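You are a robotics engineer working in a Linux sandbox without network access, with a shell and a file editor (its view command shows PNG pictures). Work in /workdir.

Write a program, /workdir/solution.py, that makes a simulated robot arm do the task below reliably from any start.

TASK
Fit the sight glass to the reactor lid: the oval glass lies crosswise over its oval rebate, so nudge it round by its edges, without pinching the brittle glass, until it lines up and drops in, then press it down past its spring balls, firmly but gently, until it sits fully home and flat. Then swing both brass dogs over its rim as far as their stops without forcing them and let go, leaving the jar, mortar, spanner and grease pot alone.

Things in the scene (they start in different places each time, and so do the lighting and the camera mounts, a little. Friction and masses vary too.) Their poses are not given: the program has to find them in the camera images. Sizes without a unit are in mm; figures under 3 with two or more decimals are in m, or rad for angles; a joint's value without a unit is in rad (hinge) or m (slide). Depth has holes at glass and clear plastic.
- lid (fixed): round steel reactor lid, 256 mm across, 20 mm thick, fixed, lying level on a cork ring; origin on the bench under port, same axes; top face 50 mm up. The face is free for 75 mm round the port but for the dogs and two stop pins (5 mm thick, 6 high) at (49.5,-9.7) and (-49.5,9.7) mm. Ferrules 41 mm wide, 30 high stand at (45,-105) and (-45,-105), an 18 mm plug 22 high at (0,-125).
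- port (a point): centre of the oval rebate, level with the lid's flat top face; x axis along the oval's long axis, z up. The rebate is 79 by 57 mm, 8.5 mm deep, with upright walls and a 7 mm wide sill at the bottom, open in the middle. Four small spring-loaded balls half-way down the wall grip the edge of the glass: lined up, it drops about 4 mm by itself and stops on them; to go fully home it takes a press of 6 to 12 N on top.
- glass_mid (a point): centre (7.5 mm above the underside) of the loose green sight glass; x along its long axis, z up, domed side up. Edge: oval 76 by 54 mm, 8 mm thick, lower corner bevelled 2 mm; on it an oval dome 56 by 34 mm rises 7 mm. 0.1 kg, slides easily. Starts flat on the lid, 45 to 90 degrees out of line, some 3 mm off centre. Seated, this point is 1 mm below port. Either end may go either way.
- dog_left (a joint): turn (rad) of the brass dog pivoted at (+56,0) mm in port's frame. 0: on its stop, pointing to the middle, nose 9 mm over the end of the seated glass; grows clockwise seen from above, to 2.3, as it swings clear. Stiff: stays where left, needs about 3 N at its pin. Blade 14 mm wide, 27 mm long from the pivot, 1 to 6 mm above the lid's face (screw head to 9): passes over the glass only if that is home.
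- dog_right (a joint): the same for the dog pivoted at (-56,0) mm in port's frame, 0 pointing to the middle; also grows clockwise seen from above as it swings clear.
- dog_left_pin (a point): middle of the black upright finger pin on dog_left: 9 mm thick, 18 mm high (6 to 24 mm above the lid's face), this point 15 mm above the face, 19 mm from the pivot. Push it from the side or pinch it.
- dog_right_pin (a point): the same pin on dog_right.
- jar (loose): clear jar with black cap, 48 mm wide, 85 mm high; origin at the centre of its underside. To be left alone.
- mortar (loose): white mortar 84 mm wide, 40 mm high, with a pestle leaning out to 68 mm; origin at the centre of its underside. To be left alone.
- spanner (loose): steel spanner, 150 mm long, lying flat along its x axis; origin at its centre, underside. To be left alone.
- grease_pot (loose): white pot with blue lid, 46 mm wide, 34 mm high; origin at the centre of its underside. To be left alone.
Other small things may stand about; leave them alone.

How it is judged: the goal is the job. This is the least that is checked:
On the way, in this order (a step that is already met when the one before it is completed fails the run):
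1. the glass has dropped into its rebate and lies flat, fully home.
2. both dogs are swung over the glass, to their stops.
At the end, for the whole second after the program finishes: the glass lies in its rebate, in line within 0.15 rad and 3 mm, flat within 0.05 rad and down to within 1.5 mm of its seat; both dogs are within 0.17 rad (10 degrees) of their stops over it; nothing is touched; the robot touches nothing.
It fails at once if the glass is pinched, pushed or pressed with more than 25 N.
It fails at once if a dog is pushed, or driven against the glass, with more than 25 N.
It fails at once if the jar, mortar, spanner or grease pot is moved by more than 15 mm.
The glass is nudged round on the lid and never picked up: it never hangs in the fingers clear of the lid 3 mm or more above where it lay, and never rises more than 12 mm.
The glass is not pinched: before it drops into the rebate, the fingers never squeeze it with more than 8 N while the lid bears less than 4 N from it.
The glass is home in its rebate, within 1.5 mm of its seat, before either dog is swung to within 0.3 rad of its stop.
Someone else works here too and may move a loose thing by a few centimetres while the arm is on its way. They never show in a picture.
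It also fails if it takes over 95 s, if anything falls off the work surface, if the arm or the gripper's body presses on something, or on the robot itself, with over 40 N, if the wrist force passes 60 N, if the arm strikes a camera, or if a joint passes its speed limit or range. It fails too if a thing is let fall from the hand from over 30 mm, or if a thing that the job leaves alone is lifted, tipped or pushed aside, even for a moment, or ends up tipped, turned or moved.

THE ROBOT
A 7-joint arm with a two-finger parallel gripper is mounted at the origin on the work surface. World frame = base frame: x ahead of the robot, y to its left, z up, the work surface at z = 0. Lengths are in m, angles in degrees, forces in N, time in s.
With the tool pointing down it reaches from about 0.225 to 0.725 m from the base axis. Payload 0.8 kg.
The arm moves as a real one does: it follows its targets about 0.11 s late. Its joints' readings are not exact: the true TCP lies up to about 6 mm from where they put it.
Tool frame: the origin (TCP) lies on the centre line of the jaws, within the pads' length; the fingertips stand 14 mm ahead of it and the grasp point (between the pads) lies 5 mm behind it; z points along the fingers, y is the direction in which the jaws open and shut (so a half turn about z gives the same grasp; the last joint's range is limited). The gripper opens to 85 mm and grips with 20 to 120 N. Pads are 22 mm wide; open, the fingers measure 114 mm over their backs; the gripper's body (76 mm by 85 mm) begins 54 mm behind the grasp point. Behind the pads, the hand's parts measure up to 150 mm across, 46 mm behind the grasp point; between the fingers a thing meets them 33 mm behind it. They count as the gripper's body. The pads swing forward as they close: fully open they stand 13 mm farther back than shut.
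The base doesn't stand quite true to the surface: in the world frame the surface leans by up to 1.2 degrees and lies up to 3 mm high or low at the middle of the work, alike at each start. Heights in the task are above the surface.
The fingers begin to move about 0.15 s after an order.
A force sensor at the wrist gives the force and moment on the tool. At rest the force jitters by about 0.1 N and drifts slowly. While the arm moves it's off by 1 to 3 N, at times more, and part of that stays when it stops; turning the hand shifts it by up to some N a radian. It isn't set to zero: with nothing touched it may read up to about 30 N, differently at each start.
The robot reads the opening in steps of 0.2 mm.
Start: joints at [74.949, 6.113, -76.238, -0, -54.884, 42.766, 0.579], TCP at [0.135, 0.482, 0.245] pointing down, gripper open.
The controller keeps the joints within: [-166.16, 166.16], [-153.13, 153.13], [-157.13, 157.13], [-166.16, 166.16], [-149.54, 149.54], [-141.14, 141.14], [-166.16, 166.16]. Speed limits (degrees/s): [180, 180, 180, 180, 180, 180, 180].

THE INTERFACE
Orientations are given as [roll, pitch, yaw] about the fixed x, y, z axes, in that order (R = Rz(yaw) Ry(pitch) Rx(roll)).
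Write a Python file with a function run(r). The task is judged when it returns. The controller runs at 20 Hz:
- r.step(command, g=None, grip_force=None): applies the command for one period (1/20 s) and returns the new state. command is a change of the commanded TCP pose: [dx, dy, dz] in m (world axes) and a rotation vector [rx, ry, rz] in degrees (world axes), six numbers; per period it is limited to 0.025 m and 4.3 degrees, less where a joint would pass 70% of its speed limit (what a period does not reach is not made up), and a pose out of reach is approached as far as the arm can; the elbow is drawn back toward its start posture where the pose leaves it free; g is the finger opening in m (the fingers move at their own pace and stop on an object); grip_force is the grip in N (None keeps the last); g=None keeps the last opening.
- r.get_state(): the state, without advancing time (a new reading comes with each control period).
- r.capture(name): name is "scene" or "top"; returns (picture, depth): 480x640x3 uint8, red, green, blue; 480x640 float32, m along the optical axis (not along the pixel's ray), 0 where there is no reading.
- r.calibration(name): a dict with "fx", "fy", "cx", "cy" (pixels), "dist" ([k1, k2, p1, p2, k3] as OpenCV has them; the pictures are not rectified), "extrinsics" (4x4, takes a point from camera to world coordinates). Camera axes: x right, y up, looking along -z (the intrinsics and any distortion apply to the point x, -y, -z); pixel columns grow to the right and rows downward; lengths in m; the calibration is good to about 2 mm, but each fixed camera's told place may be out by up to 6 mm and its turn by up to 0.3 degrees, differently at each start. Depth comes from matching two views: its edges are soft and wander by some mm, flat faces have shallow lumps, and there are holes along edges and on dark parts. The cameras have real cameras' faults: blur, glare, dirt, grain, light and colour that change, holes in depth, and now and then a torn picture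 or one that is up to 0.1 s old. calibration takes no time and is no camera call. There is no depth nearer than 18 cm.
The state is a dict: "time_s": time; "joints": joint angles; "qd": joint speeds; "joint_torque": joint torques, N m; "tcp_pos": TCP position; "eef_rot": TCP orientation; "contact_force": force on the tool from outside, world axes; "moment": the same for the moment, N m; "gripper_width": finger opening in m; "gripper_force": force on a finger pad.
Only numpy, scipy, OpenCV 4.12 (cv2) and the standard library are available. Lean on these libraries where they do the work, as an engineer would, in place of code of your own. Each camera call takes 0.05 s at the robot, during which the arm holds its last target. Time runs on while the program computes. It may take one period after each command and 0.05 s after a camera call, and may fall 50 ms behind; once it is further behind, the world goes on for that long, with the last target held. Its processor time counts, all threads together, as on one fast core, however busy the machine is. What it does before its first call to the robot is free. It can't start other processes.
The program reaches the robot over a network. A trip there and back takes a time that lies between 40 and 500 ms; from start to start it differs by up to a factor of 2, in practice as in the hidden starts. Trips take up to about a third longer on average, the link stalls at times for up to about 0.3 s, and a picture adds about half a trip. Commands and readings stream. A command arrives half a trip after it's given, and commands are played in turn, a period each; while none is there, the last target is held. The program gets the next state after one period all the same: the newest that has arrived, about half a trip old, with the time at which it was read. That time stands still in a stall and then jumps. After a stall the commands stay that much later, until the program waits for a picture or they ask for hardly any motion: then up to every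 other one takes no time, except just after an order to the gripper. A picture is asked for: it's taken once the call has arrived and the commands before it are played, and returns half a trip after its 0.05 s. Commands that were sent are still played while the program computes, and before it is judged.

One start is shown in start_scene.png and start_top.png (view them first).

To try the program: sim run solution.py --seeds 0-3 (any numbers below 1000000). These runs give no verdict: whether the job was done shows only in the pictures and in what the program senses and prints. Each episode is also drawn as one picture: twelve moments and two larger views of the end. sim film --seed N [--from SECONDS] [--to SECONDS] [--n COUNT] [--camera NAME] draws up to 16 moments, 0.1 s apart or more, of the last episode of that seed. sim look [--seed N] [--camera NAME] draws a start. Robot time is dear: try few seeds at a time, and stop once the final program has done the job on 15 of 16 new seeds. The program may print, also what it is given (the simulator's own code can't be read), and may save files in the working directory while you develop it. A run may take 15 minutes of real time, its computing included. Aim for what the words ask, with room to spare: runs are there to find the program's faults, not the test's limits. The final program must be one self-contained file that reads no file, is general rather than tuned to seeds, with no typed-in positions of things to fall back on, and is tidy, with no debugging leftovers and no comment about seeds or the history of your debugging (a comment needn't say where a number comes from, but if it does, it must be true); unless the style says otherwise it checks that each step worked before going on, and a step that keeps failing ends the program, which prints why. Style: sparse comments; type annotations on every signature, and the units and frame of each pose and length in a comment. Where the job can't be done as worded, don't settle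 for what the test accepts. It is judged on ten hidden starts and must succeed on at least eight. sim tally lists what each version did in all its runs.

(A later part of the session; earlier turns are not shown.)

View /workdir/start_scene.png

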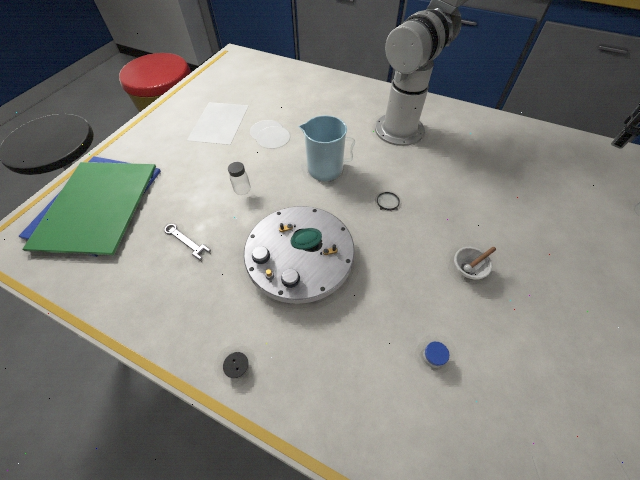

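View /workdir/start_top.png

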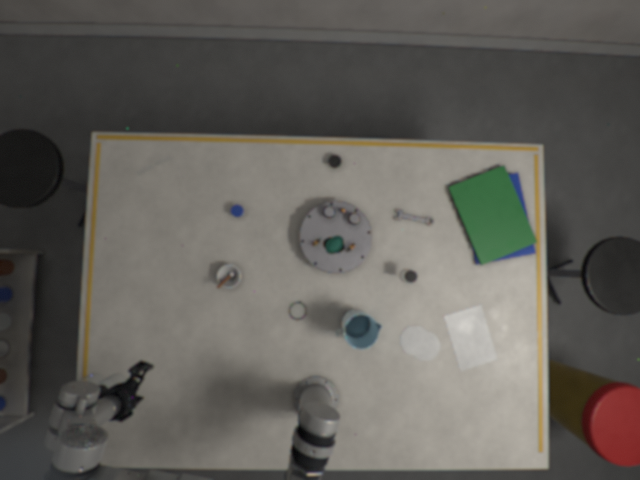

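```bash
cd /workdir; cat vis.py > exp1.py; cat >> exp1.py <<'E'

import pickle
def run(r):
    cam=Camera(r); im,D=cam.shoot(); port=find_port(cam,im,D)
    LOG=[];PICS=[]
    s=r.get_state()
    S={'p':s['tcp_pos'].copy(),'R':Rotation.from_euler('xyz',s['eef_rot'],degrees=True),'g':.085,'tag':''}
    def step(p,R,g=None):
        if g is not None: S['g']=g
        s=r.step(np.r_[p-S['p'],(R*S['R'].inv()).as_rotvec(degrees=True)],g,20)
        S['p']=p.copy();S['R']=R; LOG.append((S['tag'],p.copy(),R.as_euler('xyz',degrees=True),S['g'],s)); return s
    def hold(n,g=None):
        for i in range(n): s=step(S['p'],S['R'],g if i==0 else None)
        return s
    def move(pl,psi,T,g=None):
        p=apply(port,np.array(pl)+[0,0,.014]);R=Rotation.from_matrix(port[:3,:3])*Rotation.from_euler('xz',[np.pi,psi])
        p0,R0=S['p'],S['R'];rv=(R*R0.inv()).as_rotvec();n=int(T*20)
        for i in range(1,n+1):
            u=i/n;u=u*u*(3-2*u); step(p0+(p-p0)*u,Rotation.from_rotvec(rv*u)*R0,g if i==1 else None)
    def probe(v,lim):
        f0=np.mean([hold(1)['contact_force'] for i in range(10)][5:],0)
        for i in range(200):
            s=step(S['p']+np.array(v)/20,S['R'])
            if np.linalg.norm(s['contact_force']-f0)>lim:break
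        hold(12)
    def pic(): PICS.append((S['tag'],cam.shoot()[0],r.get_state()))
    S['tag']='go';move([0,-.06,.19],-np.pi/2,3,.056); move([0,-.06,.015],-np.pi/2,1.6);hold(8)
    S['tag']='z56';probe([0,0,-.006],5);pic()
    S['tag']='up';move([0,-.06,.015],-np.pi/2,.5);hold(20,0.0)
    S['tag']='z0';probe([0,0,-.006],5);pic()
    S['tag']='up';move([0,-.06,.015],-np.pi/2,.5);hold(20,0.07)
    S['tag']='z70';probe([0,0,-.006],5)
    S['tag']='up';move([0,-.06,.05],-np.pi/2,.6);move([.045,-.105,.05],np.radians(-21),1.2);move([.045,-.105,.016],np.radians(-21),.8);hold(8)
    for psi in(-21,-111):
        S['tag']='turn';move([.045,-.105,.05],np.radians(psi),1.3);move([.045,-.105,.016],np.radians(psi),.8);hold(8)
        S['tag']='close%d'%psi; g=.07
        for i in range(60):
            g-=.0008;s=hold(1,g)
            if s['gripper_force']>2:break
        hold(14);pic();hold(14,.07)
        S['tag']='side%d'%psi
        probe(S['R'].apply([0,.008,0]),5); probe(S['R'].apply([0,-.008,0]),14)
        S['tag']='up';move([.045,-.105,.016],np.radians(psi),.8);move([.045,-.105,.05],np.radians(psi),.8)
    move([0,.04,.1],0,1.5);hold(6);pic()
    pickle.dump((LOG,PICS,port,r.calibration('scene')),open('data/e1.pkl','wb'))
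E
sim run exp1.py --seeds 0; cat > l1.py <<'E'
import pickle,numpy as np,cv2,sys
np.set_printoptions(precision=2,suppress=True,linewidth=200,floatmode='fixed')
LOG,PICS,port,cal=pickle.load(open('data/e1.pkl','rb'))
f0=LOG[0][4]['contact_force']; inv=np.linalg.inv(port)
L=lambda p:(inv[:3,:3]@p+inv[:3,3]-[0,0,.014])*1000
for i,(tag,p,R,g,s) in enumerate(LOG):
    nxt=LOG[min(i+22,len(LOG)-1)][0]
    if (tag[0]=='z' and nxt!=tag and tag!='z70') or (tag=='close-21' and i%2==0) or (tag=='side-21' and i%3==0) or i%12==0:
        print(i,tag,'%.2f'%s['time_s'],L(p),L(s['tcp_pos'])-L(p),(s['eef_rot']-R+180)%360-180,inv[:3,:3]@(s['contact_force']-f0),'%.1f %.1f %.1f'%(g*1000,s['gripper_width']*1000,s['gripper_force']))
cv2.imwrite('a.png',np.hstack([cv2.resize(p[1][90:320,220:400,::-1].astype(np.uint8),None,fx=2.2,fy=2.2,interpolation=cv2.INTER_CUBIC) for p in PICS]))
E
python3 l1.py; ls pics
```

View /workdir/a.png

```text
seed 0: ran (94.88 s, 0.07 s of it while the program computed)
  peaks (forces smoothed over 0.04 s; joint_speed as a share of its limit): {'wrist_N': 13.96, 'joint_speed': 0.48}
seed 0 drawn, picture: /workdir/pics/film_7_0.png
1 run
0 go 0.50 [323.31 588.29 164.62] [ 0.26  0.53 -0.03] [-0.00  0.00  0.08] [0.00 0.00 0.00] 56.0 85.4 0.0
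12 go 1.10 [284.58 510.65 167.66] [21.25 39.42 -0.70] [-0.10 -0.22  5.90] [ 0.39  0.35 -0.40] 56.0 56.0 0.0
24 go 1.70 [201.86 344.77 174.16] [33.21 62.14 -0.46] [-0.30 -0.40  9.47] [ 0.47 -0.22 -0.20] 56.0 56.0 0.0
36 go 2.28 [106.19 152.93 181.67] [35.26 71.40 -1.67] [-0.32 -0.32 10.57] [ 1.72 -1.60  0.71] 56.0 56.0 0.0
48 go 2.90 [ 28.64  -2.57 187.75] [22.32 47.52 -2.40] [-0.31 -0.08  6.85] [-1.33 -2.44  0.58] 56.0 56.0 0.0
60 go 3.50 [  0.00 -60.00 189.50] [ 1.54  6.87 -2.30] [-0.32  0.13  0.75] [-0.77 -1.99 -0.74] 56.0 56.0 0.0
72 go 4.10 [  0.00 -60.00 126.82] [ 0.91 -0.65 30.71] [-0.07 -0.21 -0.06] [-1.32 -2.14  0.44] 56.0 56.0 0.0
84 go 4.70 [  0.00 -60.00  36.46] [ 1.29 -0.27 27.62] [-0.08 -0.14 -0.04] [-2.08 -1.67  0.26] 56.0 56.0 0.0
96 go 5.30 [  0.00 -60.00  15.00] [ 1.28 -0.45  0.58] [-0.08 -0.19 -0.01] [-1.11 -1.74 -0.13] 56.0 56.0 0.0
108 z56 5.90 [  0.00 -60.00  15.00] [ 1.29 -0.48  0.13] [-0.08 -0.20 -0.01] [-1.12 -1.68  0.20] 56.0 56.0 0.0
120 z56 6.50 [ -0.06 -60.03  11.70] [ 1.50 -0.64  1.91] [-0.05 -0.22 -0.01] [-1.01 -1.42  0.05] 56.0 56.0 0.0
132 z56 7.09 [ -0.12 -60.06   8.10] [ 1.31 -0.09  1.50] [-0.07 -0.14 -0.01] [-0.86 -1.28  0.20] 56.0 56.0 0.0
144 z56 7.69 [ -0.18 -60.09   4.50] [ 1.37 -0.32  1.56] [-0.07 -0.18 -0.02] [-0.74 -1.57  0.16] 56.0 56.0 0.0
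156 z56 8.30 [ -0.25 -60.13   0.90] [ 1.37 -0.32  1.49] [-0.07 -0.18 -0.01] [-0.96 -1.82  0.15] 56.0 56.0 0.0
168 z56 8.90 [ -0.31 -60.16  -2.70] [ 1.36 -0.33  1.51] [-0.07 -0.18 -0.02] [-1.11 -1.58  0.08] 56.0 56.0 0.0
180 z56 9.45 [ -0.38 -60.19  -6.30] [ 1.36 -0.33  1.80] [-0.07 -0.18 -0.01] [-1.01 -1.56  0.28] 56.0 56.0 0.0
192 z56 10.10 [ -0.44 -60.22  -9.90] [ 1.34 -0.32  1.49] [-0.07 -0.18 -0.02] [-1.12 -1.68  0.32] 56.0 56.0 0.0
198 z56 10.39 [ -0.47 -60.24 -11.69] [ 1.34 -0.34  1.56] [-0.07 -0.18 -0.01] [-1.01 -1.62  0.07] 56.0 56.0 0.0
199 z56 10.45 [ -0.48 -60.24 -11.99] [ 1.33 -0.33  1.49] [-0.07 -0.18 -0.01] [-0.92 -1.49  0.10] 56.0 56.0 0.0
200 z56 10.50 [ -0.48 -60.24 -12.29] [ 1.33 -0.34  1.50] [-0.07 -0.18 -0.01] [-1.00 -1.68  0.45] 56.0 56.0 0.0
201 z56 10.54 [ -0.49 -60.25 -12.59] [ 1.33 -0.32  1.54] [-0.07 -0.18 -0.01] [-1.01 -1.83  0.32] 56.0 56.0 0.0
202 z56 10.60 [ -0.49 -60.25 -12.89] [ 1.34 -0.33  1.50] [-0.07 -0.18 -0.01] [-1.00 -1.79  0.36] 56.0 56.0 0.0
203 z56 10.65 [ -0.50 -60.25 -13.19] [ 1.36 -0.44  1.81] [-0.07 -0.20 -0.01] [-1.13 -1.74  0.68] 56.0 56.0 0.0
204 z56 10.69 [ -0.50 -60.25 -13.49] [ 1.38 -0.50  2.05] [-0.07 -0.20 -0.03] [-1.03 -1.53  2.55] 56.0 56.0 1.0
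205 z56 10.75 [ -0.51 -60.26 -13.79] [ 1.38 -0.50  2.35] [-0.07 -0.20 -0.03] [-1.13 -0.90  2.81] 56.0 56.0 1.2
206 z56 10.79 [ -0.51 -60.26 -14.09] [ 1.38 -0.50  2.64] [-0.07 -0.20 -0.04] [-1.23 -0.65  3.53] 56.0 56.0 1.6
207 z56 10.85 [ -0.52 -60.26 -14.39] [ 1.38 -0.52  2.92] [-0.07 -0.21 -0.05] [-1.13 -0.26  5.24] 56.0 56.0 2.6
208 z56 10.89 [ -0.52 -60.26 -14.39] [ 1.38 -0.51  2.91] [-0.07 -0.21 -0.05] [-1.16 -0.01  6.39] 56.0 56.0 3.0
209 z56 10.95 [ -0.52 -60.26 -14.39] [ 1.38 -0.51  2.89] [-0.08 -0.20 -0.06] [-1.14  0.32  7.38] 56.0 56.0 3.6
210 z56 10.99 [ -0.52 -60.26 -14.39] [ 1.38 -0.51  2.88] [-0.08 -0.20 -0.06] [-1.08  0.65  7.95] 56.0 56.0 3.9
211 z56 11.05 [ -0.52 -60.26 -14.39] [ 1.38 -0.52  2.89] [-0.08 -0.21 -0.06] [-1.13  0.68  8.37] 56.0 56.0 4.1
212 z56 11.10 [ -0.52 -60.26 -14.39] [ 1.37 -0.52  2.88] [-0.08 -0.20 -0.07] [-1.27  0.69  8.49] 56.0 56.0 4.1
213 z56 11.15 [ -0.52 -60.26 -14.39] [ 1.38 -0.52  2.88] [-0.08 -0.21 -0.07] [-1.17  0.78  8.37] 56.0 56.0 4.1
214 z56 11.19 [ -0.52 -60.26 -14.39] [ 1.38 -0.52  2.88] [-0.08 -0.21 -0.07] [-1.17  0.85  8.53] 56.0 56.0 4.1
215 z56 11.24 [ -0.52 -60.26 -14.39] [ 1.38 -0.53  2.89] [-0.08 -0.21 -0.07] [-1.15  0.78  8.42] 56.0 56.0 4.1
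216 z56 11.29 [ -0.52 -60.26 -14.39] [ 1.38 -0.52  2.88] [-0.08 -0.21 -0.07] [-1.23  0.84  8.45] 56.0 56.0 4.1
217 z56 11.34 [ -0.52 -60.26 -14.39] [ 1.38 -0.52  2.88] [-0.08 -0.21 -0.07] [-1.11  0.84  8.47] 56.0 56.0 4.1
218 z56 11.40 [ -0.52 -60.26 -14.39] [ 1.38 -0.53  2.88] [-0.08 -0.21 -0.07] [-1.26  0.88  8.69] 56.0 56.0 4.2
219 z56 11.45 [ -0.52 -60.26 -14.39] [ 1.38 -0.53  2.88] [-0.08 -0.21 -0.07] [-1.19  0.93  8.54] 56.0 56.0 4.2
228 up 12.40 [ -0.01 -60.01  14.18] [  0.41   1.72 -16.64] [-0.17  0.19  0.03] [-1.02 -0.17 -1.40] 56.0 56.0 0.0
240 up 13.01 [  0.00 -60.00  15.00] [ 1.08  0.13 -0.35] [-0.10 -0.11 -0.01] [-1.23 -1.86 -0.04] 0.0 9.0 0.0
252 z0 13.61 [  0.00 -60.00  15.00] [ 1.23 -0.29  0.14] [-0.09 -0.17 -0.01] [-0.94 -1.52  0.11] 0.0 0.0 0.0
264 z0 14.21 [ -0.03 -60.01  13.50] [ 1.25 -0.21  1.82] [-0.09 -0.16 -0.01] [-0.96 -1.52  0.19] 0.0 0.0 0.0
276 z0 14.80 [ -0.09 -60.05   9.90] [ 1.32 -0.50  1.77] [-0.07 -0.21 -0.02] [-1.02 -1.57  0.19] 0.0 0.0 0.0
288 z0 15.41 [ -0.15 -60.08   6.30] [ 1.26 -0.36  1.36] [-0.08 -0.18 -0.02] [-1.25 -1.67  0.45] 0.0 0.0 0.0
300 z0 16.01 [ -0.22 -60.11   2.70] [ 1.26 -0.35  1.35] [-0.08 -0.18 -0.01] [-0.89 -1.41  0.36] 0.0 0.0 0.0
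312 z0 16.60 [ -0.28 -60.14  -0.90] [ 1.25 -0.30  1.45] [-0.09 -0.17 -0.01] [-1.07 -1.54  0.22] 0.0 0.0 0.0
324 z0 17.21 [ -0.34 -60.17  -4.50] [ 1.25 -0.35  1.55] [-0.09 -0.18 -0.01] [-1.03 -1.72  0.08] 0.0 0.0 0.0
335 z0 17.76 [ -0.40 -60.20  -7.80] [ 1.23 -0.36  1.56] [-0.09 -0.18 -0.01] [-1.20 -1.31 -0.06] 0.0 0.0 0.0
336 z0 17.81 [ -0.41 -60.21  -8.10] [ 1.23 -0.35  1.55] [-0.09 -0.18 -0.01] [-1.14 -1.45  0.05] 0.0 0.0 0.0
337 z0 17.86 [ -0.41 -60.21  -8.40] [ 1.32 -0.33  1.55] [-0.07 -0.18 -0.01] [-0.75 -1.45 -0.07] 0.0 0.0 0.0
338 z0 17.91 [ -0.42 -60.21  -8.70] [ 1.38 -0.32  1.55] [-0.07 -0.18 -0.01] [-0.82 -1.39 -0.07] 0.0 0.0 0.0
339 z0 17.96 [ -0.42 -60.21  -9.00] [ 1.38 -0.33  1.74] [-0.07 -0.18 -0.01] [-0.84 -0.98  0.47] 0.0 0.0 0.0
340 z0 18.01 [ -0.43 -60.22  -9.30] [ 1.40 -0.53  2.01] [-0.06 -0.21 -0.02] [-1.13 -1.06  2.60] 0.0 0.0 1.3
341 z0 18.06 [ -0.43 -60.22  -9.60] [ 1.40 -0.53  2.30] [-0.06 -0.21 -0.02] [-1.14 -1.11  1.84] 0.0 0.0 0.8
342 z0 18.11 [ -0.44 -60.22  -9.90] [ 1.40 -0.52  2.58] [-0.06 -0.21 -0.01] [-1.23 -0.76  3.58] 0.0 0.0 1.7
343 z0 18.16 [ -0.44 -60.22 -10.20] [ 1.42 -0.53  2.88] [-0.06 -0.21 -0.02] [-1.26 -0.41  4.57] 0.0 0.0 2.2
344 z0 18.20 [ -0.45 -60.23 -10.50] [ 1.42 -0.52  3.18] [-0.06 -0.21 -0.01] [-1.41 -0.12  5.47] 0.0 0.0 2.7
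345 z0 18.26 [ -0.45 -60.23 -10.50] [ 1.41 -0.52  3.16] [-0.06 -0.21 -0.02] [-1.46  0.26  6.95] 0.0 0.0 3.4
346 z0 18.30 [ -0.45 -60.23 -10.50] [ 1.43 -0.52  3.17] [-0.06 -0.21 -0.02] [-1.46  0.33  7.73] 0.0 0.0 3.8
347 z0 18.35 [ -0.45 -60.23 -10.50] [ 1.41 -0.51  3.15] [-0.06 -0.21 -0.02] [-1.58  0.68  8.31] 0.0 0.0 4.1
348 z0 18.38 [ -0.45 -60.23 -10.50] [ 1.41 -0.52  3.15] [-0.06 -0.21 -0.02] [-1.51  0.87  8.71] 0.0 0.0 4.2
349 z0 18.38 [ -0.45 -60.23 -10.50] [ 1.41 -0.52  3.15] [-0.06 -0.21 -0.02] [-1.51  0.87  8.71] 0.0 0.0 4.2
350 z0 18.51 [ -0.45 -60.23 -10.50] [ 1.42 -0.52  3.14] [-0.06 -0.21 -0.01] [-1.55  1.01  9.02] 0.0 0.0 4.4
351 z0 18.56 [ -0.45 -60.23 -10.50] [ 1.42 -0.52  3.16] [-0.06 -0.21 -0.01] [-1.66  1.04  9.01] 0.0 0.0 4.4
352 z0 18.60 [ -0.45 -60.23 -10.50] [ 1.42 -0.53  3.15] [-0.06 -0.21 -0.01] [-1.66  1.06  9.11] 0.0 0.0 4.4
353 z0 18.66 [ -0.45 -60.23 -10.50] [ 1.43 -0.52  3.15] [-0.06 -0.21 -0.01] [-1.58  0.90  8.84] 0.0 0.0 4.4
354 z0 18.70 [ -0.45 -60.23 -10.50] [ 1.43 -0.53  3.15] [-0.06 -0.21 -0.01] [-1.61  0.89  8.97] 0.0 0.0 4.4
355 z0 18.74 [ -0.45 -60.23 -10.50] [ 1.42 -0.52  3.15] [-0.06 -0.21 -0.01] [-1.65  0.98  9.03] 0.0 0.0 4.4
356 z0 18.80 [ -0.45 -60.23 -10.50] [ 1.42 -0.52  3.15] [-0.06 -0.21 -0.01] [-1.63  0.99  8.86] 0.0 0.0 4.4
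360 up 19.52 [ -0.29 -60.15  -1.52] [ 1.26 -0.60 -5.83] [-0.06 -0.21 -0.01] [-1.67  0.88  9.01] 0.0 0.0 4.4
372 up 20.12 [  0.00 -60.00  15.00] [ 1.25  0.15 -0.53] [-0.08 -0.10 -0.00] [-1.05 -1.50 -0.13] 70.0 8.4 0.0
384 up 20.73 [  0.00 -60.00  15.00] [ 1.39 -0.24  0.10] [-0.06 -0.16 -0.01] [-0.84 -1.66 -0.00] 70.0 69.9 0.0
396 z70 21.32 [  0.00 -60.00  15.00] [ 1.37 -0.19  0.36] [-0.06 -0.16 -0.01] [-0.88 -1.74  0.00] 70.0 69.9 0.0
408 z70 21.93 [ -0.06 -60.03  11.40] [ 1.80 -1.44  3.49] [-0.00 -0.37 -0.02] [-0.47 -1.69  0.81] 70.0 69.9 0.0
420 z70 22.52 [ -0.13 -60.06   7.80] [ 1.32 -0.54  2.65] [-0.07 -0.22 -0.02] [-0.75 -1.56  0.27] 70.0 69.9 0.0
432 z70 23.12 [ -0.19 -60.10   4.20] [ 1.27 -0.34  2.45] [-0.08 -0.18 -0.02] [-0.97 -1.49  0.54] 70.0 69.9 0.0
444 z70 23.72 [ -0.25 -60.13   0.60] [ 1.26 -0.34  2.51] [-0.08 -0.18 -0.01] [-1.00 -1.35  0.46] 70.0 69.9 0.0
456 z70 24.32 [ -0.32 -60.16  -3.00] [ 1.26 -0.34  2.50] [-0.09 -0.18 -0.01] [-1.00 -1.60  0.29] 70.0 69.9 0.0
468 z70 24.93 [ -0.38 -60.19  -6.60] [ 1.25 -0.34  2.46] [-0.09 -0.18 -0.01] [-0.88 -1.31  0.17] 70.0 69.9 0.0
480 z70 25.52 [ -0.44 -60.22 -10.20] [ 1.23 -0.34  2.45] [-0.09 -0.18 -0.01] [-1.00 -1.74  0.05] 70.0 69.9 0.0
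492 z70 26.12 [ -0.51 -60.26 -13.79] [ 1.39 -0.30  2.45] [-0.07 -0.18 -0.01] [-0.95 -1.78  0.54] 70.0 69.9 0.0
504 z70 26.73 [ -0.57 -60.29 -17.39] [ 1.36 -0.31  2.45] [-0.07 -0.18 -0.01] [-1.07 -1.45  1.27] 70.0 70.1 0.7
516 z70 27.32 [ -0.62 -60.31 -20.09] [ 1.42 -0.53  5.05] [-0.08 -0.21 -0.10] [-1.10  1.48 10.72] 70.0 70.1 5.3
528 up 27.93 [ -0.52 -60.26  -9.14] [ 1.33 -0.62 -5.92] [-0.09 -0.21 -0.13] [-1.30  2.43 13.53] 70.0 70.1 6.7
540 up 28.42 [  1.93 -61.93  50.00] [ 0.01  0.23 -8.97] [-0.01 -0.38 -2.93] [-1.68 -0.57  1.56] 70.0 70.1 0.0
552 up 29.12 [ 30.76 -90.76  50.00] [-21.39  21.41   0.33] [ -0.05   0.58 -32.28] [-0.24 -2.79  0.28] 70.0 70.1 0.0
564 up 29.73 [  45.00 -105.00   46.86] [-5.53  5.49  2.15] [ 0.13  0.15 -7.89] [ 0.33 -0.08 -0.67] 70.0 70.1 0.0
576 up 30.15 [  45.00 -105.00   16.38] [ 0.82 -1.29 30.79] [-0.18 -0.23 -0.09] [ 0.03 -0.33  0.99] 70.0 70.1 0.0
588 turn 30.93 [  45.00 -105.00   17.25] [ 1.39 -0.63 -0.71] [-0.11 -0.21 -0.02] [ 0.17 -0.66  0.59] 70.0 70.1 0.0
600 turn 31.52 [  45.00 -105.00   36.89] [ 1.58 -0.34 -7.32] [-0.09 -0.19  0.01] [ 0.25 -0.48  0.22] 70.0 70.1 0.0
612 turn 32.12 [  45.00 -105.00   49.62] [ 1.49 -0.35 -2.36] [-0.08 -0.19  0.01] [ 0.53 -0.49  0.26] 70.0 70.1 0.0
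624 turn 32.73 [  45.00 -105.00   19.14] [ 1.16 -0.60 19.85] [-0.13 -0.23 -0.04] [ 0.65 -1.14  1.14] 70.0 70.1 0.0
636 close-21 33.33 [  45.00 -105.00   16.00] [ 1.23 -0.70  0.64] [-0.12 -0.21 -0.05] [ 0.47 -0.90  0.41] 69.2 70.1 0.0
638 close-21 33.42 [  45.00 -105.00   16.00] [ 1.20 -0.37  0.20] [-0.07 -0.18 -0.04] [ 0.37 -0.61  0.26] 67.6 70.1 0.0
640 close-21 33.51 [  45.00 -105.00   16.00] [ 1.30 -0.54  0.47] [-0.10 -0.20 -0.04] [ 0.47 -0.41  0.39] 66.0 69.6 0.0
642 close-21 33.62 [  45.00 -105.00   16.00] [ 1.32 -0.45  0.35] [-0.09 -0.19 -0.04] [ 0.72 -0.55  0.14] 64.4 67.8 0.0
644 close-21 33.73 [  45.00 -105.00   16.00] [ 1.32 -0.46  0.36] [-0.09 -0.19 -0.03] [ 0.39 -0.39  0.14] 62.8 66.1 0.0
646 close-21 33.81 [  45.00 -105.00   16.00] [ 1.38 -0.58  0.55] [-0.11 -0.21 -0.02] [ 0.48 -0.83  0.30] 61.2 64.9 0.0
648 close-21 33.92 [  45.00 -105.00   16.00] [ 1.30 -0.40  0.27] [-0.08 -0.18 -0.02] [ 0.37 -0.58  0.26] 59.6 62.9 0.0
650 close-21 34.02 [  45.00 -105.00   16.00] [ 1.40 -0.69  0.53] [-0.13 -0.22 -0.02] [ 0.15 -0.62  0.32] 58.0 61.4 0.0
652 close-21 34.12 [  45.00 -105.00   16.00] [ 1.35 -0.53  0.30] [-0.10 -0.20 -0.02] [ 0.28 -0.62  0.16] 56.4 59.7 0.0
654 close-21 34.23 [  45.00 -105.00   16.00] [ 1.37 -0.62  0.44] [-0.11 -0.21 -0.02] [ 0.16 -0.72  0.16] 54.8 58.1 0.0
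656 close-21 34.33 [  45.00 -105.00   16.00] [ 1.38 -0.59  0.41] [-0.11 -0.21 -0.02] [ 0.28 -0.64 -0.01] 53.2 56.6 0.0
658 close-21 34.42 [  45.00 -105.00   16.00] [ 1.34 -0.55  0.35] [-0.10 -0.20 -0.02] [ 0.09 -0.64  0.10] 51.6 54.9 0.0
660 close-21 34.52 [  45.00 -105.00   16.00] [ 1.39 -0.63  0.49] [-0.12 -0.21 -0.02] [ 0.34 -0.61  0.40] 50.0 53.4 0.0
662 close-21 34.62 [  45.00 -105.00   16.00] [ 1.32 -0.49  0.32] [-0.10 -0.20 -0.02] [ 0.20 -0.51  0.25] 48.4 51.7 0.0
664 close-21 34.73 [  45.00 -105.00   16.00] [ 1.33 -0.46  0.41] [-0.10 -0.20 -0.02] [ 0.39 -0.74  0.37] 46.8 50.2 0.0
666 close-21 34.83 [  45.00 -105.00   16.00] [ 1.30 -0.40  0.34] [-0.09 -0.19 -0.02] [ 0.37 -0.62  0.29] 45.2 48.5 0.0
668 close-21 34.92 [  45.00 -105.00   16.00] [ 1.30 -0.41  0.37] [-0.09 -0.19 -0.02] [ 0.39 -0.76  0.28] 43.6 47.0 0.0
670 close-21 35.02 [  45.00 -105.00   16.00] [ 1.28 -0.31  0.36] [-0.08 -0.18 -0.02] [ 0.37 -0.75  0.04] 42.0 45.3 0.0
672 close-21 35.12 [  45.00 -105.00   16.00] [ 1.24 -0.24  0.28] [-0.07 -0.17 -0.02] [ 0.25 -0.80  0.14] 40.4 43.8 0.0
674 close-21 35.21 [  45.00 -105.00   16.00] [ 1.28 -0.31  0.37] [-0.08 -0.18 -0.02] [ 0.34 -0.62  0.30] 38.8 42.5 0.0
676 close-21 35.32 [  45.00 -105.00   16.00] [1.55 0.30 0.32] [ 0.01 -0.15 -0.00] [0.47 1.07 2.49] 37.2 40.7 2.8
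678 close-21 35.42 [  45.00 -105.00   16.00] [1.52 0.29 0.60] [ 0.00 -0.16  0.01] [ 0.38  0.43 -1.51] 37.2 39.6 20.6
680 close-21 35.52 [  45.00 -105.00   16.00] [1.54 0.27 0.55] [-0.00 -0.16  0.01] [0.22 0.44 2.98] 37.2 39.6 21.2
682 close-21 35.62 [  45.00 -105.00   16.00] [1.54 0.28 0.54] [ 0.00 -0.15  0.01] [0.14 0.66 2.35] 37.2 39.6 21.2
684 close-21 35.73 [  45.00 -105.00   16.00] [1.54 0.28 0.53] [ 0.00 -0.15  0.01] [0.19 0.83 3.00] 37.2 39.6 21.2
686 close-21 35.82 [  45.00 -105.00   16.00] [1.54 0.26 0.54] [-0.00 -0.16  0.01] [0.05 1.25 3.23] 37.2 39.6 21.2
688 close-21 35.92 [  45.00 -105.00   16.00] [1.54 0.28 0.53] [ 0.00 -0.15  0.01] [0.03 1.46 3.57] 37.2 39.6 21.3
690 close-21 36.02 [  45.00 -105.00   16.00] [1.54 0.27 0.53] [ 0.00 -0.15  0.01] [-0.16  1.55  3.78] 37.2 39.6 21.3
692 close-21 36.60 [  45.00 -105.00   16.00] [1.55 0.26 0.51] [ 0.00 -0.15  0.01] [-0.39  2.78  5.30] 70.0 39.6 21.4
694 close-21 36.70 [  45.00 -105.00   16.00] [1.55 0.25 0.52] [ 0.00 -0.15  0.01] [-0.47  2.82  5.42] 70.0 39.6 21.4
696 close-21 36.80 [  45.00 -105.00   16.00] [ 2.38 -2.72 -0.90] [-0.38 -0.46 -0.02] [ 1.14 -2.10  0.02] 70.0 49.1 0.0
698 close-21 36.90 [  45.00 -105.00   16.00] [ 2.14 -2.66 -1.15] [-0.36 -0.43 -0.02] [ 0.41 -1.17  0.14] 70.0 63.8 0.0
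700 close-21 37.00 [  45.00 -105.00   16.00] [ 2.36 -2.58 -0.83] [-0.36 -0.44 -0.01] [ 0.49 -0.90  0.59] 70.0 69.9 0.0
702 close-21 37.10 [  45.00 -105.00   16.00] [ 1.95 -2.21 -1.37] [-0.30 -0.38 -0.03] [-0.17 -0.46  0.13] 70.0 69.9 0.0
704 close-21 37.20 [  45.00 -105.00   16.00] [ 2.34 -2.51 -0.79] [-0.35 -0.43 -0.00] [ 0.01 -0.54  0.40] 70.0 69.9 0.0
705 side-21 37.25 [  45.00 -105.00   16.00] [ 2.30 -2.70 -0.94] [-0.37 -0.44 -0.01] [ 0.19 -1.00  0.47] 70.0 69.9 0.0
708 side-21 37.40 [  45.00 -105.00   16.00] [ 2.28 -2.51 -1.00] [-0.35 -0.42 -0.01] [ 0.20 -0.77  0.26] 70.0 69.9 0.0
711 side-21 37.55 [  45.00 -105.00   16.00] [ 2.06 -2.38 -1.27] [-0.32 -0.40 -0.02] [-0.04 -0.74 -0.10] 70.0 69.9 0.0
714 side-21 37.70 [  45.00 -105.00   16.00] [ 2.28 -2.64 -0.90] [-0.37 -0.44 -0.01] [ 0.10 -0.85  0.34] 70.0 69.9 0.0
< truncated lines 137-209 >
...7] [-0.10 -0.19 -0.02] [ 0.17 -0.65  0.29] 70.0 69.9 0.0
936 side-21 48.80 [  16.33 -179.69   16.00] [ 1.28 -0.67  0.42] [-0.10 -0.20 -0.03] [ 0.36 -0.53  0.22] 70.0 69.9 0.0
939 side-21 48.95 [  16.76 -178.57   16.00] [ 0.94 -1.84  0.47] [-0.11 -0.21 -0.02] [ 0.47 -0.78  0.31] 70.0 69.9 0.0
942 side-21 49.10 [  17.19 -177.45   16.00] [ 0.09 -1.65 -0.47] [ 0.00 -0.12 -0.03] [ 0.17 -0.63 -0.01] 70.0 69.9 0.0
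945 side-21 49.25 [  17.62 -176.33   16.00] [-0.06 -2.45  0.23] [-0.12 -0.20 -0.07] [ 0.20 -0.47  0.26] 70.0 69.9 0.0
948 side-21 49.40 [  18.05 -175.21   16.00] [ 0.46 -2.07  0.39] [-0.10 -0.19 -0.03] [-0.04 -0.69  0.34] 70.0 69.9 0.0
951 side-21 49.55 [  18.48 -174.08   16.00] [ 0.61 -1.87  0.29] [-0.08 -0.18 -0.02] [ 0.21 -0.72  0.14] 70.0 69.9 0.0
954 side-21 49.69 [  18.91 -172.96   16.00] [ 0.69 -1.91  0.35] [-0.09 -0.19 -0.02] [ 0.14 -0.68  0.34] 70.0 69.9 0.0
957 side-21 49.85 [  19.34 -171.84   16.00] [ 0.73 -1.79  0.30] [-0.08 -0.18 -0.02] [ 0.34 -0.67  0.03] 70.0 69.9 0.0
960 side-21 50.00 [  19.77 -170.72   16.00] [ 0.73 -1.78  0.30] [-0.08 -0.18 -0.02] [ 0.22 -0.90  0.18] 70.0 69.9 0.0
963 side-21 50.15 [  20.20 -169.60   16.00] [ 0.71 -1.78  0.30] [-0.08 -0.18 -0.02] [ 0.37 -0.68  0.23] 70.0 69.9 0.0
966 side-21 50.30 [  20.63 -168.48   16.00] [ 0.72 -1.78  0.29] [-0.08 -0.18 -0.02] [ 0.26 -0.95 -0.04] 70.0 69.9 0.0
969 side-21 50.45 [  21.06 -167.36   16.00] [ 0.82 -1.77  0.32] [-0.07 -0.19 -0.02] [ 0.44 -0.78 -0.03] 70.0 69.9 0.0
972 side-21 50.60 [  21.49 -166.24   16.00] [ 0.84 -1.75  0.29] [-0.07 -0.19 -0.02] [ 0.49 -0.59  0.28] 70.0 69.9 0.0
975 side-21 50.73 [  21.92 -165.12   16.00] [ 0.77 -1.87  0.29] [-0.07 -0.19 -0.02] [ 0.41 -0.65  0.41] 70.0 69.9 0.0
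978 side-21 50.89 [  22.35 -164.00   16.00] [ 0.80 -1.81  0.30] [-0.07 -0.19 -0.02] [ 0.19 -0.26 -0.02] 70.0 69.9 0.0
981 side-21 51.05 [  22.78 -162.88   16.00] [ 0.61 -2.25  0.28] [-0.08 -0.20 -0.03] [ 0.26 -0.58  0.18] 70.0 69.9 0.0
984 side-21 51.20 [  23.21 -161.76   16.00] [ 0.61 -2.22  0.23] [-0.06 -0.19 -0.02] [ 0.13 -0.89  0.15] 70.0 69.9 0.0
987 side-21 51.34 [  23.64 -160.64   16.00] [ 0.62 -2.32  0.33] [-0.07 -0.20 -0.02] [ 0.34 -0.69  0.11] 70.0 69.9 0.0
990 side-21 51.50 [  24.07 -159.52   16.00] [ 0.64 -2.25  0.29] [-0.07 -0.19 -0.02] [ 0.41 -0.60 -0.00] 70.0 69.9 0.0
993 side-21 51.65 [  24.50 -158.40   16.00] [ 0.64 -2.25  0.30] [-0.07 -0.19 -0.02] [ 0.33 -0.69  0.05] 70.0 69.9 0.0
996 side-21 51.78 [  24.93 -157.28   16.00] [ 0.58 -2.38  0.29] [-0.07 -0.19 -0.02] [ 0.32 -0.66  0.14] 70.0 69.9 0.0
999 side-21 51.94 [  25.36 -156.16   16.00] [ 0.61 -2.31  0.30] [-0.07 -0.19 -0.02] [ 0.01 -0.54 -0.10] 70.0 69.9 0.0
1002 side-21 52.10 [  25.79 -155.04   16.00] [ 0.63 -2.25  0.29] [-0.07 -0.19 -0.02] [ 0.33 -0.73 -0.01] 70.0 69.9 0.0
1005 side-21 52.25 [  26.22 -153.92   16.00] [ 0.63 -2.25  0.29] [-0.07 -0.19 -0.02] [ 0.18 -0.66 -0.12] 70.0 69.9 0.0
1008 side-21 52.39 [  26.65 -152.80   16.00] [ 0.60 -2.31  0.28] [-0.07 -0.19 -0.02] [ 0.02 -0.68 -0.03] 70.0 69.9 0.0
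1011 side-21 52.55 [  27.08 -151.68   16.00] [ 0.62 -2.25  0.30] [-0.07 -0.19 -0.02] [-0.02 -0.92  0.10] 70.0 69.9 0.0
1014 side-21 52.68 [  27.51 -150.56   16.00] [ 0.58 -2.37  0.30] [-0.07 -0.19 -0.02] [ 0.15 -0.89 -0.21] 70.0 69.9 0.0
1017 side-21 52.85 [  27.94 -149.44   16.00] [ 0.63 -2.26  0.30] [-0.07 -0.19 -0.02] [ 0.41 -1.12  0.11] 70.0 69.9 0.0
1020 side-21 53.00 [  28.37 -148.32   16.00] [ 0.62 -2.25  0.29] [-0.07 -0.19 -0.02] [ 0.21 -0.65  0.35] 70.0 69.9 0.0
1023 side-21 53.15 [  28.80 -147.20   16.00] [ 0.62 -2.25  0.30] [-0.07 -0.19 -0.02] [ 0.34 -0.53  0.34] 70.0 69.9 0.0
1026 side-21 53.30 [  29.23 -146.08   16.00] [ 0.62 -2.25  0.29] [-0.07 -0.19 -0.02] [ 0.19 -0.77  0.16] 70.0 69.9 0.0
1029 side-21 53.45 [  29.66 -144.96   16.00] [ 0.62 -2.25  0.30] [-0.07 -0.19 -0.02] [ 0.18 -0.53  0.59] 70.0 69.9 0.0
1032 side-21 53.60 [  30.09 -143.84   16.00] [ 0.62 -2.25  0.29] [-0.07 -0.19 -0.02] [ 0.21 -0.57 -0.11] 70.0 69.9 0.0
1035 side-21 53.74 [  30.52 -142.72   16.00] [ 0.60 -2.31  0.29] [-0.07 -0.19 -0.02] [ 0.17 -0.65  0.27] 70.0 69.9 0.0
1038 side-21 53.90 [  30.95 -141.60   16.00] [ 0.49 -2.30  0.30] [-0.08 -0.18 -0.02] [ 0.08 -0.62  0.21] 70.0 69.9 0.0
1041 side-21 54.04 [  31.38 -140.48   16.00] [ 0.48 -2.35  0.29] [-0.08 -0.18 -0.02] [ 0.16 -0.53  0.41] 70.0 69.9 0.0
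1044 side-21 54.19 [  31.81 -139.36   16.00] [ 0.48 -2.35  0.30] [-0.08 -0.18 -0.02] [ 0.07 -0.58  0.38] 70.0 69.9 0.0
1047 side-21 54.35 [  32.24 -138.24   16.00] [ 0.51 -2.29  0.29] [-0.08 -0.18 -0.02] [ 0.36 -0.63  0.31] 70.0 69.9 0.0
1050 side-21 54.50 [  32.67 -137.12   16.00] [ 0.50 -2.30  0.30] [-0.08 -0.18 -0.02] [ 0.49 -0.64  0.12] 70.0 69.9 0.0
1053 side-21 54.65 [  33.10 -135.99   16.00] [ 0.49 -2.29  0.30] [-0.08 -0.18 -0.02] [ 0.03 -0.54  0.16] 70.0 69.9 0.0
1056 side-21 54.80 [  33.53 -134.87   16.00] [ 0.49 -2.29  0.30] [-0.08 -0.18 -0.02] [ 0.20 -0.75  0.30] 70.0 69.9 0.0
1059 side-21 54.94 [  33.96 -133.75   16.00] [ 0.45 -2.36  0.30] [-0.08 -0.17 -0.02] [ 0.20 -0.68  0.01] 70.0 69.9 0.0
1062 side-21 55.09 [  34.39 -132.63   16.00] [ 0.47 -2.35  0.30] [-0.08 -0.17 -0.02] [ 0.11 -0.45  0.06] 70.0 69.9 0.0
1065 side-21 55.25 [  34.82 -131.51   16.00] [ 0.49 -2.29  0.29] [-0.08 -0.17 -0.02] [ 0.31 -0.45  0.27] 70.0 69.9 0.0
1068 side-21 55.39 [  35.25 -130.39   16.00] [ 0.46 -2.35  0.30] [-0.08 -0.18 -0.02] [ 0.42 -0.63  0.46] 70.0 69.9 0.0
1071 side-21 55.54 [  35.68 -129.27   16.00] [ 0.46 -2.36  0.31] [-0.09 -0.17 -0.02] [ 0.13 -0.58 -0.02] 70.0 69.9 0.0
1074 side-21 55.70 [  36.11 -128.15   16.00] [ 0.48 -2.28  0.28] [-0.08 -0.17 -0.02] [ 0.14 -0.80 -0.01] 70.0 69.9 0.0
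1077 side-21 55.85 [  36.54 -127.03   16.00] [ 0.49 -2.29  0.28] [-0.08 -0.17 -0.02] [ 0.22 -0.39  0.31] 70.0 69.9 0.0
1080 side-21 56.00 [  36.97 -125.91   16.00] [ 0.49 -2.30  0.29] [-0.08 -0.17 -0.02] [ 0.11 -0.75  0.22] 70.0 69.9 0.0
1083 side-21 56.15 [  37.40 -124.79   16.00] [ 0.49 -2.29  0.30] [-0.08 -0.17 -0.02] [-0.16 -0.66  0.14] 70.0 69.9 0.0
1086 side-21 56.30 [  37.83 -123.67   16.00] [ 0.49 -2.29  0.30] [-0.08 -0.17 -0.02] [ 0.05 -0.63 -0.46] 70.0 69.9 0.0
1089 side-21 56.44 [  38.26 -122.55   16.00] [ 0.46 -2.36  0.30] [-0.08 -0.17 -0.02] [ 0.00 -0.66  0.11] 70.0 69.9 0.0
1092 side-21 56.59 [  38.69 -121.43   16.00] [ 0.46 -2.36  0.29] [-0.08 -0.17 -0.02] [ 0.26 -1.07  0.12] 70.0 69.9 0.0
1095 side-21 56.75 [  39.12 -120.31   16.00] [ 0.48 -2.30  0.29] [-0.08 -0.17 -0.02] [ 0.10 -0.96  0.46] 70.0 69.9 0.0
1098 side-21 56.90 [  39.55 -119.19   16.00] [ 0.49 -2.29  0.30] [-0.08 -0.17 -0.02] [ 0.24 -0.71  0.51] 70.0 69.9 0.0
1101 side-21 57.03 [  39.98 -118.07   16.00] [ 0.44 -2.42  0.30] [-0.08 -0.17 -0.02] [ 0.17 -0.10  0.41] 70.0 69.9 0.0
1104 side-21 57.19 [  40.41 -116.95   16.00] [ 0.45 -2.36  0.29] [-0.08 -0.17 -0.02] [ 0.24 -0.55  0.17] 70.0 69.9 0.0
1107 side-21 57.35 [  40.84 -115.83   16.00] [ 0.48 -2.30  0.29] [-0.08 -0.17 -0.02] [ 0.11 -0.67  0.13] 70.0 69.9 0.0
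1110 side-21 57.48 [  41.27 -114.71   16.00] [ 0.43 -2.42  0.30] [-0.08 -0.17 -0.02] [ 0.33 -0.86  0.29] 70.0 69.9 0.0
1113 side-21 57.65 [  41.70 -113.59   16.00] [ 0.48 -2.29  0.30] [-0.08 -0.17 -0.02] [ 0.12 -0.56  0.07] 70.0 69.9 0.0
1116 side-21 57.80 [  42.13 -112.47   16.00] [ 0.48 -2.30  0.30] [-0.09 -0.17 -0.02] [ 0.13 -0.62  0.40] 70.0 69.9 0.0
1119 side-21 57.95 [  42.56 -111.35   16.00] [ 0.48 -2.30  0.31] [-0.09 -0.17 -0.02] [ 0.24 -0.78  0.14] 70.0 69.9 0.0
1122 side-21 58.10 [  42.99 -110.23   16.00] [ 0.47 -2.30  0.29] [-0.09 -0.17 -0.02] [ 0.27 -0.82  0.37] 70.0 69.9 0.0
1125 side-21 58.24 [  43.42 -109.11   16.00] [ 0.46 -2.35  0.29] [-0.08 -0.17 -0.02] [ 0.19 -0.58  0.37] 70.0 69.9 0.0
1128 side-21 58.40 [  43.85 -107.99   16.00] [ 0.61 -2.25  0.29] [-0.07 -0.19 -0.02] [ 0.50 -0.40  0.63] 70.0 69.9 0.0
1131 side-21 58.55 [  44.28 -106.87   16.00] [ 0.59 -2.26  0.29] [-0.07 -0.19 -0.02] [ 0.37 -0.30  0.45] 70.0 69.9 0.0
1134 side-21 58.70 [  44.71 -105.75   16.00] [ 0.58 -2.26  0.29] [-0.07 -0.19 -0.02] [ 0.48 -0.38  0.20] 70.0 69.9 0.0
1137 side-21 58.85 [  45.00 -105.00   16.00] [ 0.74 -1.88  0.29] [-0.07 -0.19 -0.02] [ 0.68 -0.76  0.07] 70.0 69.9 0.0
1140 side-21 59.00 [  45.00 -105.00   16.00] [ 1.17 -0.76  0.30] [-0.07 -0.19 -0.02] [ 0.37 -0.45  0.39] 70.0 69.9 0.0
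1143 side-21 59.15 [  45.00 -105.00   16.00] [ 1.41 -0.36  0.33] [-0.08 -0.19 -0.02] [ 0.39 -0.67  0.26] 70.0 69.9 0.0
1146 side-21 59.30 [  45.00 -105.00   16.00] [ 1.37 -0.30  0.27] [-0.07 -0.19 -0.02] [ 0.58 -0.64  0.04] 70.0 69.9 0.0
1152 up 59.60 [  45.00 -105.00   16.00] [ 1.36 -0.24  0.27] [-0.07 -0.18 -0.02] [ 0.31 -0.62  0.28] 70.0 69.9 0.0
1164 up 60.20 [  45.00 -105.00   16.00] [ 1.30 -0.11  0.16] [-0.06 -0.17 -0.02] [ 0.63 -0.81  0.12] 70.0 69.9 0.0
1176 up 60.80 [  45.00 -105.00   44.69] [  1.78  -0.50 -11.64] [-0.11 -0.23  0.01] [ 0.38 -1.08  0.28] 70.0 69.9 0.0
1188 turn 61.40 [  45.00 -105.00   50.00] [ 1.48 -0.15  0.17] [-0.18 -0.43 14.46] [-0.37  0.18  0.92] 70.0 69.9 0.0
1200 turn 62.00 [  45.00 -105.00   50.00] [ 0.52 -0.04  0.34] [ 0.17 -0.51 23.89] [-0.13 -1.64 -0.44] 70.0 69.9 0.0
1212 turn 62.60 [  45.00 -105.00   39.24] [ 0.56 -0.33 11.24] [ 0.04 -0.25  6.41] [-0.78 -1.20 -0.05] 70.0 69.9 0.0
1224 turn 63.20 [  45.00 -105.00   16.00] [1.23 0.05 1.79] [-0.02 -0.20  6.37] [-1.15 -1.35  0.16] 70.0 69.9 0.0
1236 close-111 63.80 [  45.00 -105.00   16.00] [ 1.28 -0.51  0.23] [ 0.02 -0.30  6.37] [-1.18 -1.62  0.03] 65.2 69.3 0.0
1248 close-111 64.40 [  45.00 -105.00   16.00] [ 1.17 -0.12 -0.08] [-0.01 -0.24  6.37] [-1.26 -1.52  0.36] 55.6 59.7 0.0
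1260 close-111 64.98 [  45.00 -105.00   16.00] [ 1.12 -0.02 -0.14] [-0.02 -0.24  6.37] [-1.32 -1.57  0.36] 46.0 50.2 0.0
1272 close-111 65.57 [  45.00 -105.00   16.00] [ 4.39 -1.08  0.94] [ 0.32 -0.42  6.51] [ 3.00 -1.49  1.24] 39.6 40.9 4.4
1284 close-111 66.73 [  45.00 -105.00   16.00] [ 4.61 -1.13  1.12] [ 0.35 -0.43  6.51] [ 4.45 -2.02  0.94] 70.0 39.9 15.2
1296 close-111 67.33 [  45.00 -105.00   16.00] [-0.13 -0.06 -0.04] [-0.14 -0.23  6.33] [-0.93 -1.42  0.39] 70.0 69.9 0.0
1308 side-111 67.93 [  44.25 -104.71   16.00] [ 1.44 -0.08 -0.28] [-0.08 -0.18  6.35] [-1.38 -1.75  0.22] 70.0 69.9 0.0
1320 side-111 68.53 [  39.77 -102.99   16.00] [ 2.96 -1.18  0.39] [ 0.04 -0.32  6.38] [-1.22 -1.84  0.18] 70.0 69.9 0.0
1332 side-111 69.13 [  35.29 -101.27   16.00] [ 2.63 -0.90  0.30] [ 0.01 -0.28  6.37] [-1.20 -1.36  0.27] 70.0 69.9 0.0
1344 side-111 69.72 [ 30.81 -99.55  16.00] [ 2.70 -0.90  0.29] [ 0.01 -0.27  6.37] [-1.20 -1.64  0.17] 70.0 69.9 0.0
1356 side-111 70.33 [ 26.33 -97.83  16.00] [ 2.74 -0.84  0.29] [ 0.03 -0.26  6.37] [-1.18 -1.34  0.27] 70.0 69.9 0.0
1368 side-111 70.93 [ 21.85 -96.11  16.00] [ 2.74 -0.84  0.29] [ 0.03 -0.26  6.37] [-1.31 -1.87  0.25] 70.0 69.9 0.0
1380 side-111 71.53 [ 17.37 -94.39  16.00] [ 2.74 -0.84  0.28] [ 0.03 -0.26  6.37] [-1.14 -1.74  0.51] 70.0 69.9 0.0
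1392 side-111 72.13 [ 12.88 -92.67  16.00] [ 2.74 -0.84  0.28] [ 0.03 -0.26  6.37] [-1.11 -1.68  0.17] 70.0 69.9 0.0
1404 side-111 72.73 [  8.40 -90.95  16.00] [ 2.75 -0.84  0.29] [ 0.03 -0.27  6.37] [-1.13 -1.64  0.30] 70.0 69.9 0.0
1416 side-111 73.33 [  3.92 -89.23  16.00] [ 2.61 -0.88  0.29] [ 0.01 -0.28  6.37] [-1.45 -1.63  0.27] 70.0 69.9 0.0
1428 side-111 73.93 [ -0.56 -87.51  16.00] [ 2.61 -0.88  0.29] [ 0.01 -0.28  6.37] [-0.98 -1.75  0.12] 70.0 69.9 0.0
1440 side-111 74.38 [ -5.04 -85.79  16.00] [ 3.72 -1.32  0.29] [ 0.01 -0.28  6.37] [-1.58 -1.50  0.23] 70.0 69.9 0.0
1452 side-111 75.12 [ -9.52 -84.07  16.00] [ 3.59 -1.26  0.29] [ 0.01 -0.27  6.37] [-0.90 -1.43  0.09] 70.0 69.9 0.0
1464 side-111 75.73 [-14.00 -82.35  16.00] [ 3.56 -1.23  0.28] [ 0.01 -0.27  6.37] [-1.20 -1.38  0.26] 70.0 69.9 0.0
1476 side-111 76.33 [-18.48 -80.63  16.00] [ 3.56 -1.23  0.28] [ 0.01 -0.27  6.37] [-0.93 -1.46  0.35] 70.0 69.9 0.0
1488 side-111 76.93 [-22.96 -78.91  16.00] [ 3.56 -1.23  0.28] [ 0.01 -0.27  6.37] [-0.96 -1.17  0.06] 70.0 69.9 0.0
1500 side-111 77.53 [-27.45 -77.19  16.00] [ 3.56 -1.22  0.28] [ 0.01 -0.27  6.37] [-1.00 -1.37  0.46] 70.0 69.9 0.0
1512 side-111 78.13 [-29.69 -76.33  16.00] [ 1.35 -0.39  0.30] [ 0.01 -0.27  6.36] [-1.13 -1.22  0.45] 70.0 69.9 0.0
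1524 side-111 78.73 [-29.69 -76.33  16.00] [ 1.27 -0.34  0.27] [ 0.01 -0.27  6.37] [-1.00 -1.41  0.25] 70.0 69.9 0.0
1536 side-111 79.33 [-26.70 -77.48  16.00] [-1.73  0.83  0.26] [ 0.01 -0.27  6.37] [-1.00 -1.32  0.23] 70.0 69.9 0.0
1548 side-111 79.92 [-22.22 -79.20  16.00] [-1.50  0.88  0.16] [-0.00 -0.25  6.37] [-1.08 -1.49  0.47] 70.0 69.9 0.0
1560 side-111 80.53 [-17.74 -80.92  16.00] [-1.43  0.71  0.22] [ 0.01 -0.27  6.37] [-1.52 -1.61  0.23] 70.0 69.9 0.0
1572 side-111 81.13 [-13.26 -82.64  16.00] [-1.37  0.67  0.22] [ 0.01 -0.27  6.37] [-1.31 -1.27  0.15] 70.0 69.9 0.0
1584 side-111 81.72 [ -8.77 -84.36  16.00] [-1.43  0.70  0.22] [ 0.01 -0.27  6.37] [-0.95 -1.31  0.63] 70.0 69.9 0.0
1596 side-111 82.33 [ -4.29 -86.08  16.00] [-1.24  0.71  0.22] [ 0.02 -0.26  6.37] [-1.20 -1.54  0.35] 70.0 69.9 0.0
1608 side-111 82.93 [  0.19 -87.80  16.00] [-1.25  0.71  0.22] [ 0.02 -0.26  6.37] [-1.66 -1.47  0.15] 70.0 69.9 0.0
1620 side-111 83.53 [  4.67 -89.52  16.00] [-1.25  0.71  0.23] [ 0.02 -0.26  6.37] [-1.17 -1.38  0.38] 70.0 69.9 0.0
1632 side-111 84.13 [  9.15 -91.24  16.00] [-1.26  0.71  0.22] [ 0.02 -0.26  6.37] [-1.27 -1.33 -0.01] 70.0 69.9 0.0
1644 side-111 84.72 [ 13.63 -92.96  16.00] [-1.32  0.72  0.23] [ 0.02 -0.26  6.37] [-1.19 -1.29  0.21] 70.0 69.9 0.0
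1656 side-111 85.33 [ 18.11 -94.68  16.00] [-1.26  0.71  0.22] [ 0.02 -0.26  6.37] [-1.42 -1.42  0.12] 70.0 69.9 0.0
1668 side-111 85.93 [ 22.59 -96.40  16.00] [-1.38  0.68  0.22] [ 0.00 -0.27  6.37] [-1.23 -1.49 -0.02] 70.0 69.9 0.0
1680 side-111 86.53 [ 27.08 -98.12  16.00] [-1.40  0.67  0.22] [ 0.00 -0.27  6.37] [-1.17 -1.71  0.36] 70.0 69.9 0.0
1692 side-111 87.13 [ 31.56 -99.84  16.00] [-1.38  0.67  0.23] [ 0.01 -0.27  6.37] [-1.18 -1.34  0.42] 70.0 69.9 0.0
1704 side-111 87.73 [  36.04 -101.56   16.00] [-1.39  0.66  0.23] [ 0.01 -0.27  6.37] [-1.23 -1.40  0.34] 70.0 69.9 0.0
1716 side-111 88.33 [  40.52 -103.28   16.00] [-1.38  0.67  0.22] [ 0.00 -0.27  6.37] [-1.27 -1.41  0.32] 70.0 69.9 0.0
1728 side-111 88.93 [  45.00 -105.00   16.00] [-1.38  0.68  0.22] [ 0.00 -0.27  6.37] [-1.36 -1.11  0.27] 70.0 69.9 0.0
1740 side-111 89.53 [  45.00 -105.00   16.00] [ 1.28 -0.32  0.23] [ 0.01 -0.27  6.37] [-1.27 -1.30  0.32] 70.0 69.9 0.0
1752 up 90.13 [  45.00 -105.00   16.00] [ 1.23 -0.39  0.25] [ 0.01 -0.28  6.37] [-1.31 -1.52  0.25] 70.0 69.9 0.0
1764 up 90.73 [  45.00 -105.00   33.00] [  1.16   0.15 -13.43] [-0.07 -0.15  6.38] [-1.08 -1.07 -0.89] 70.0 69.9 0.0
1776 up 91.33 [ 42.81 -97.95  52.43] [ 3.71 -7.48 -2.04] [-0.02 -0.26  1.18] [-0.91 -1.50  0.22] 70.0 69.9 0.0
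1788 up 91.92 [ 20.25 -25.26  77.50] [ 10.54 -31.57  -7.50] [ -0.06   0.01 -18.95] [ 0.09 -2.89 -0.82] 70.0 69.9 0.0
1800 up 92.41 [ 0.57 38.15 99.36] [ 12.60 -39.21  -6.58] [  0.06  -0.16 -33.05] [ 0.47 -0.71  0.20] 70.0 69.9 0.0
film_7_0.png
```

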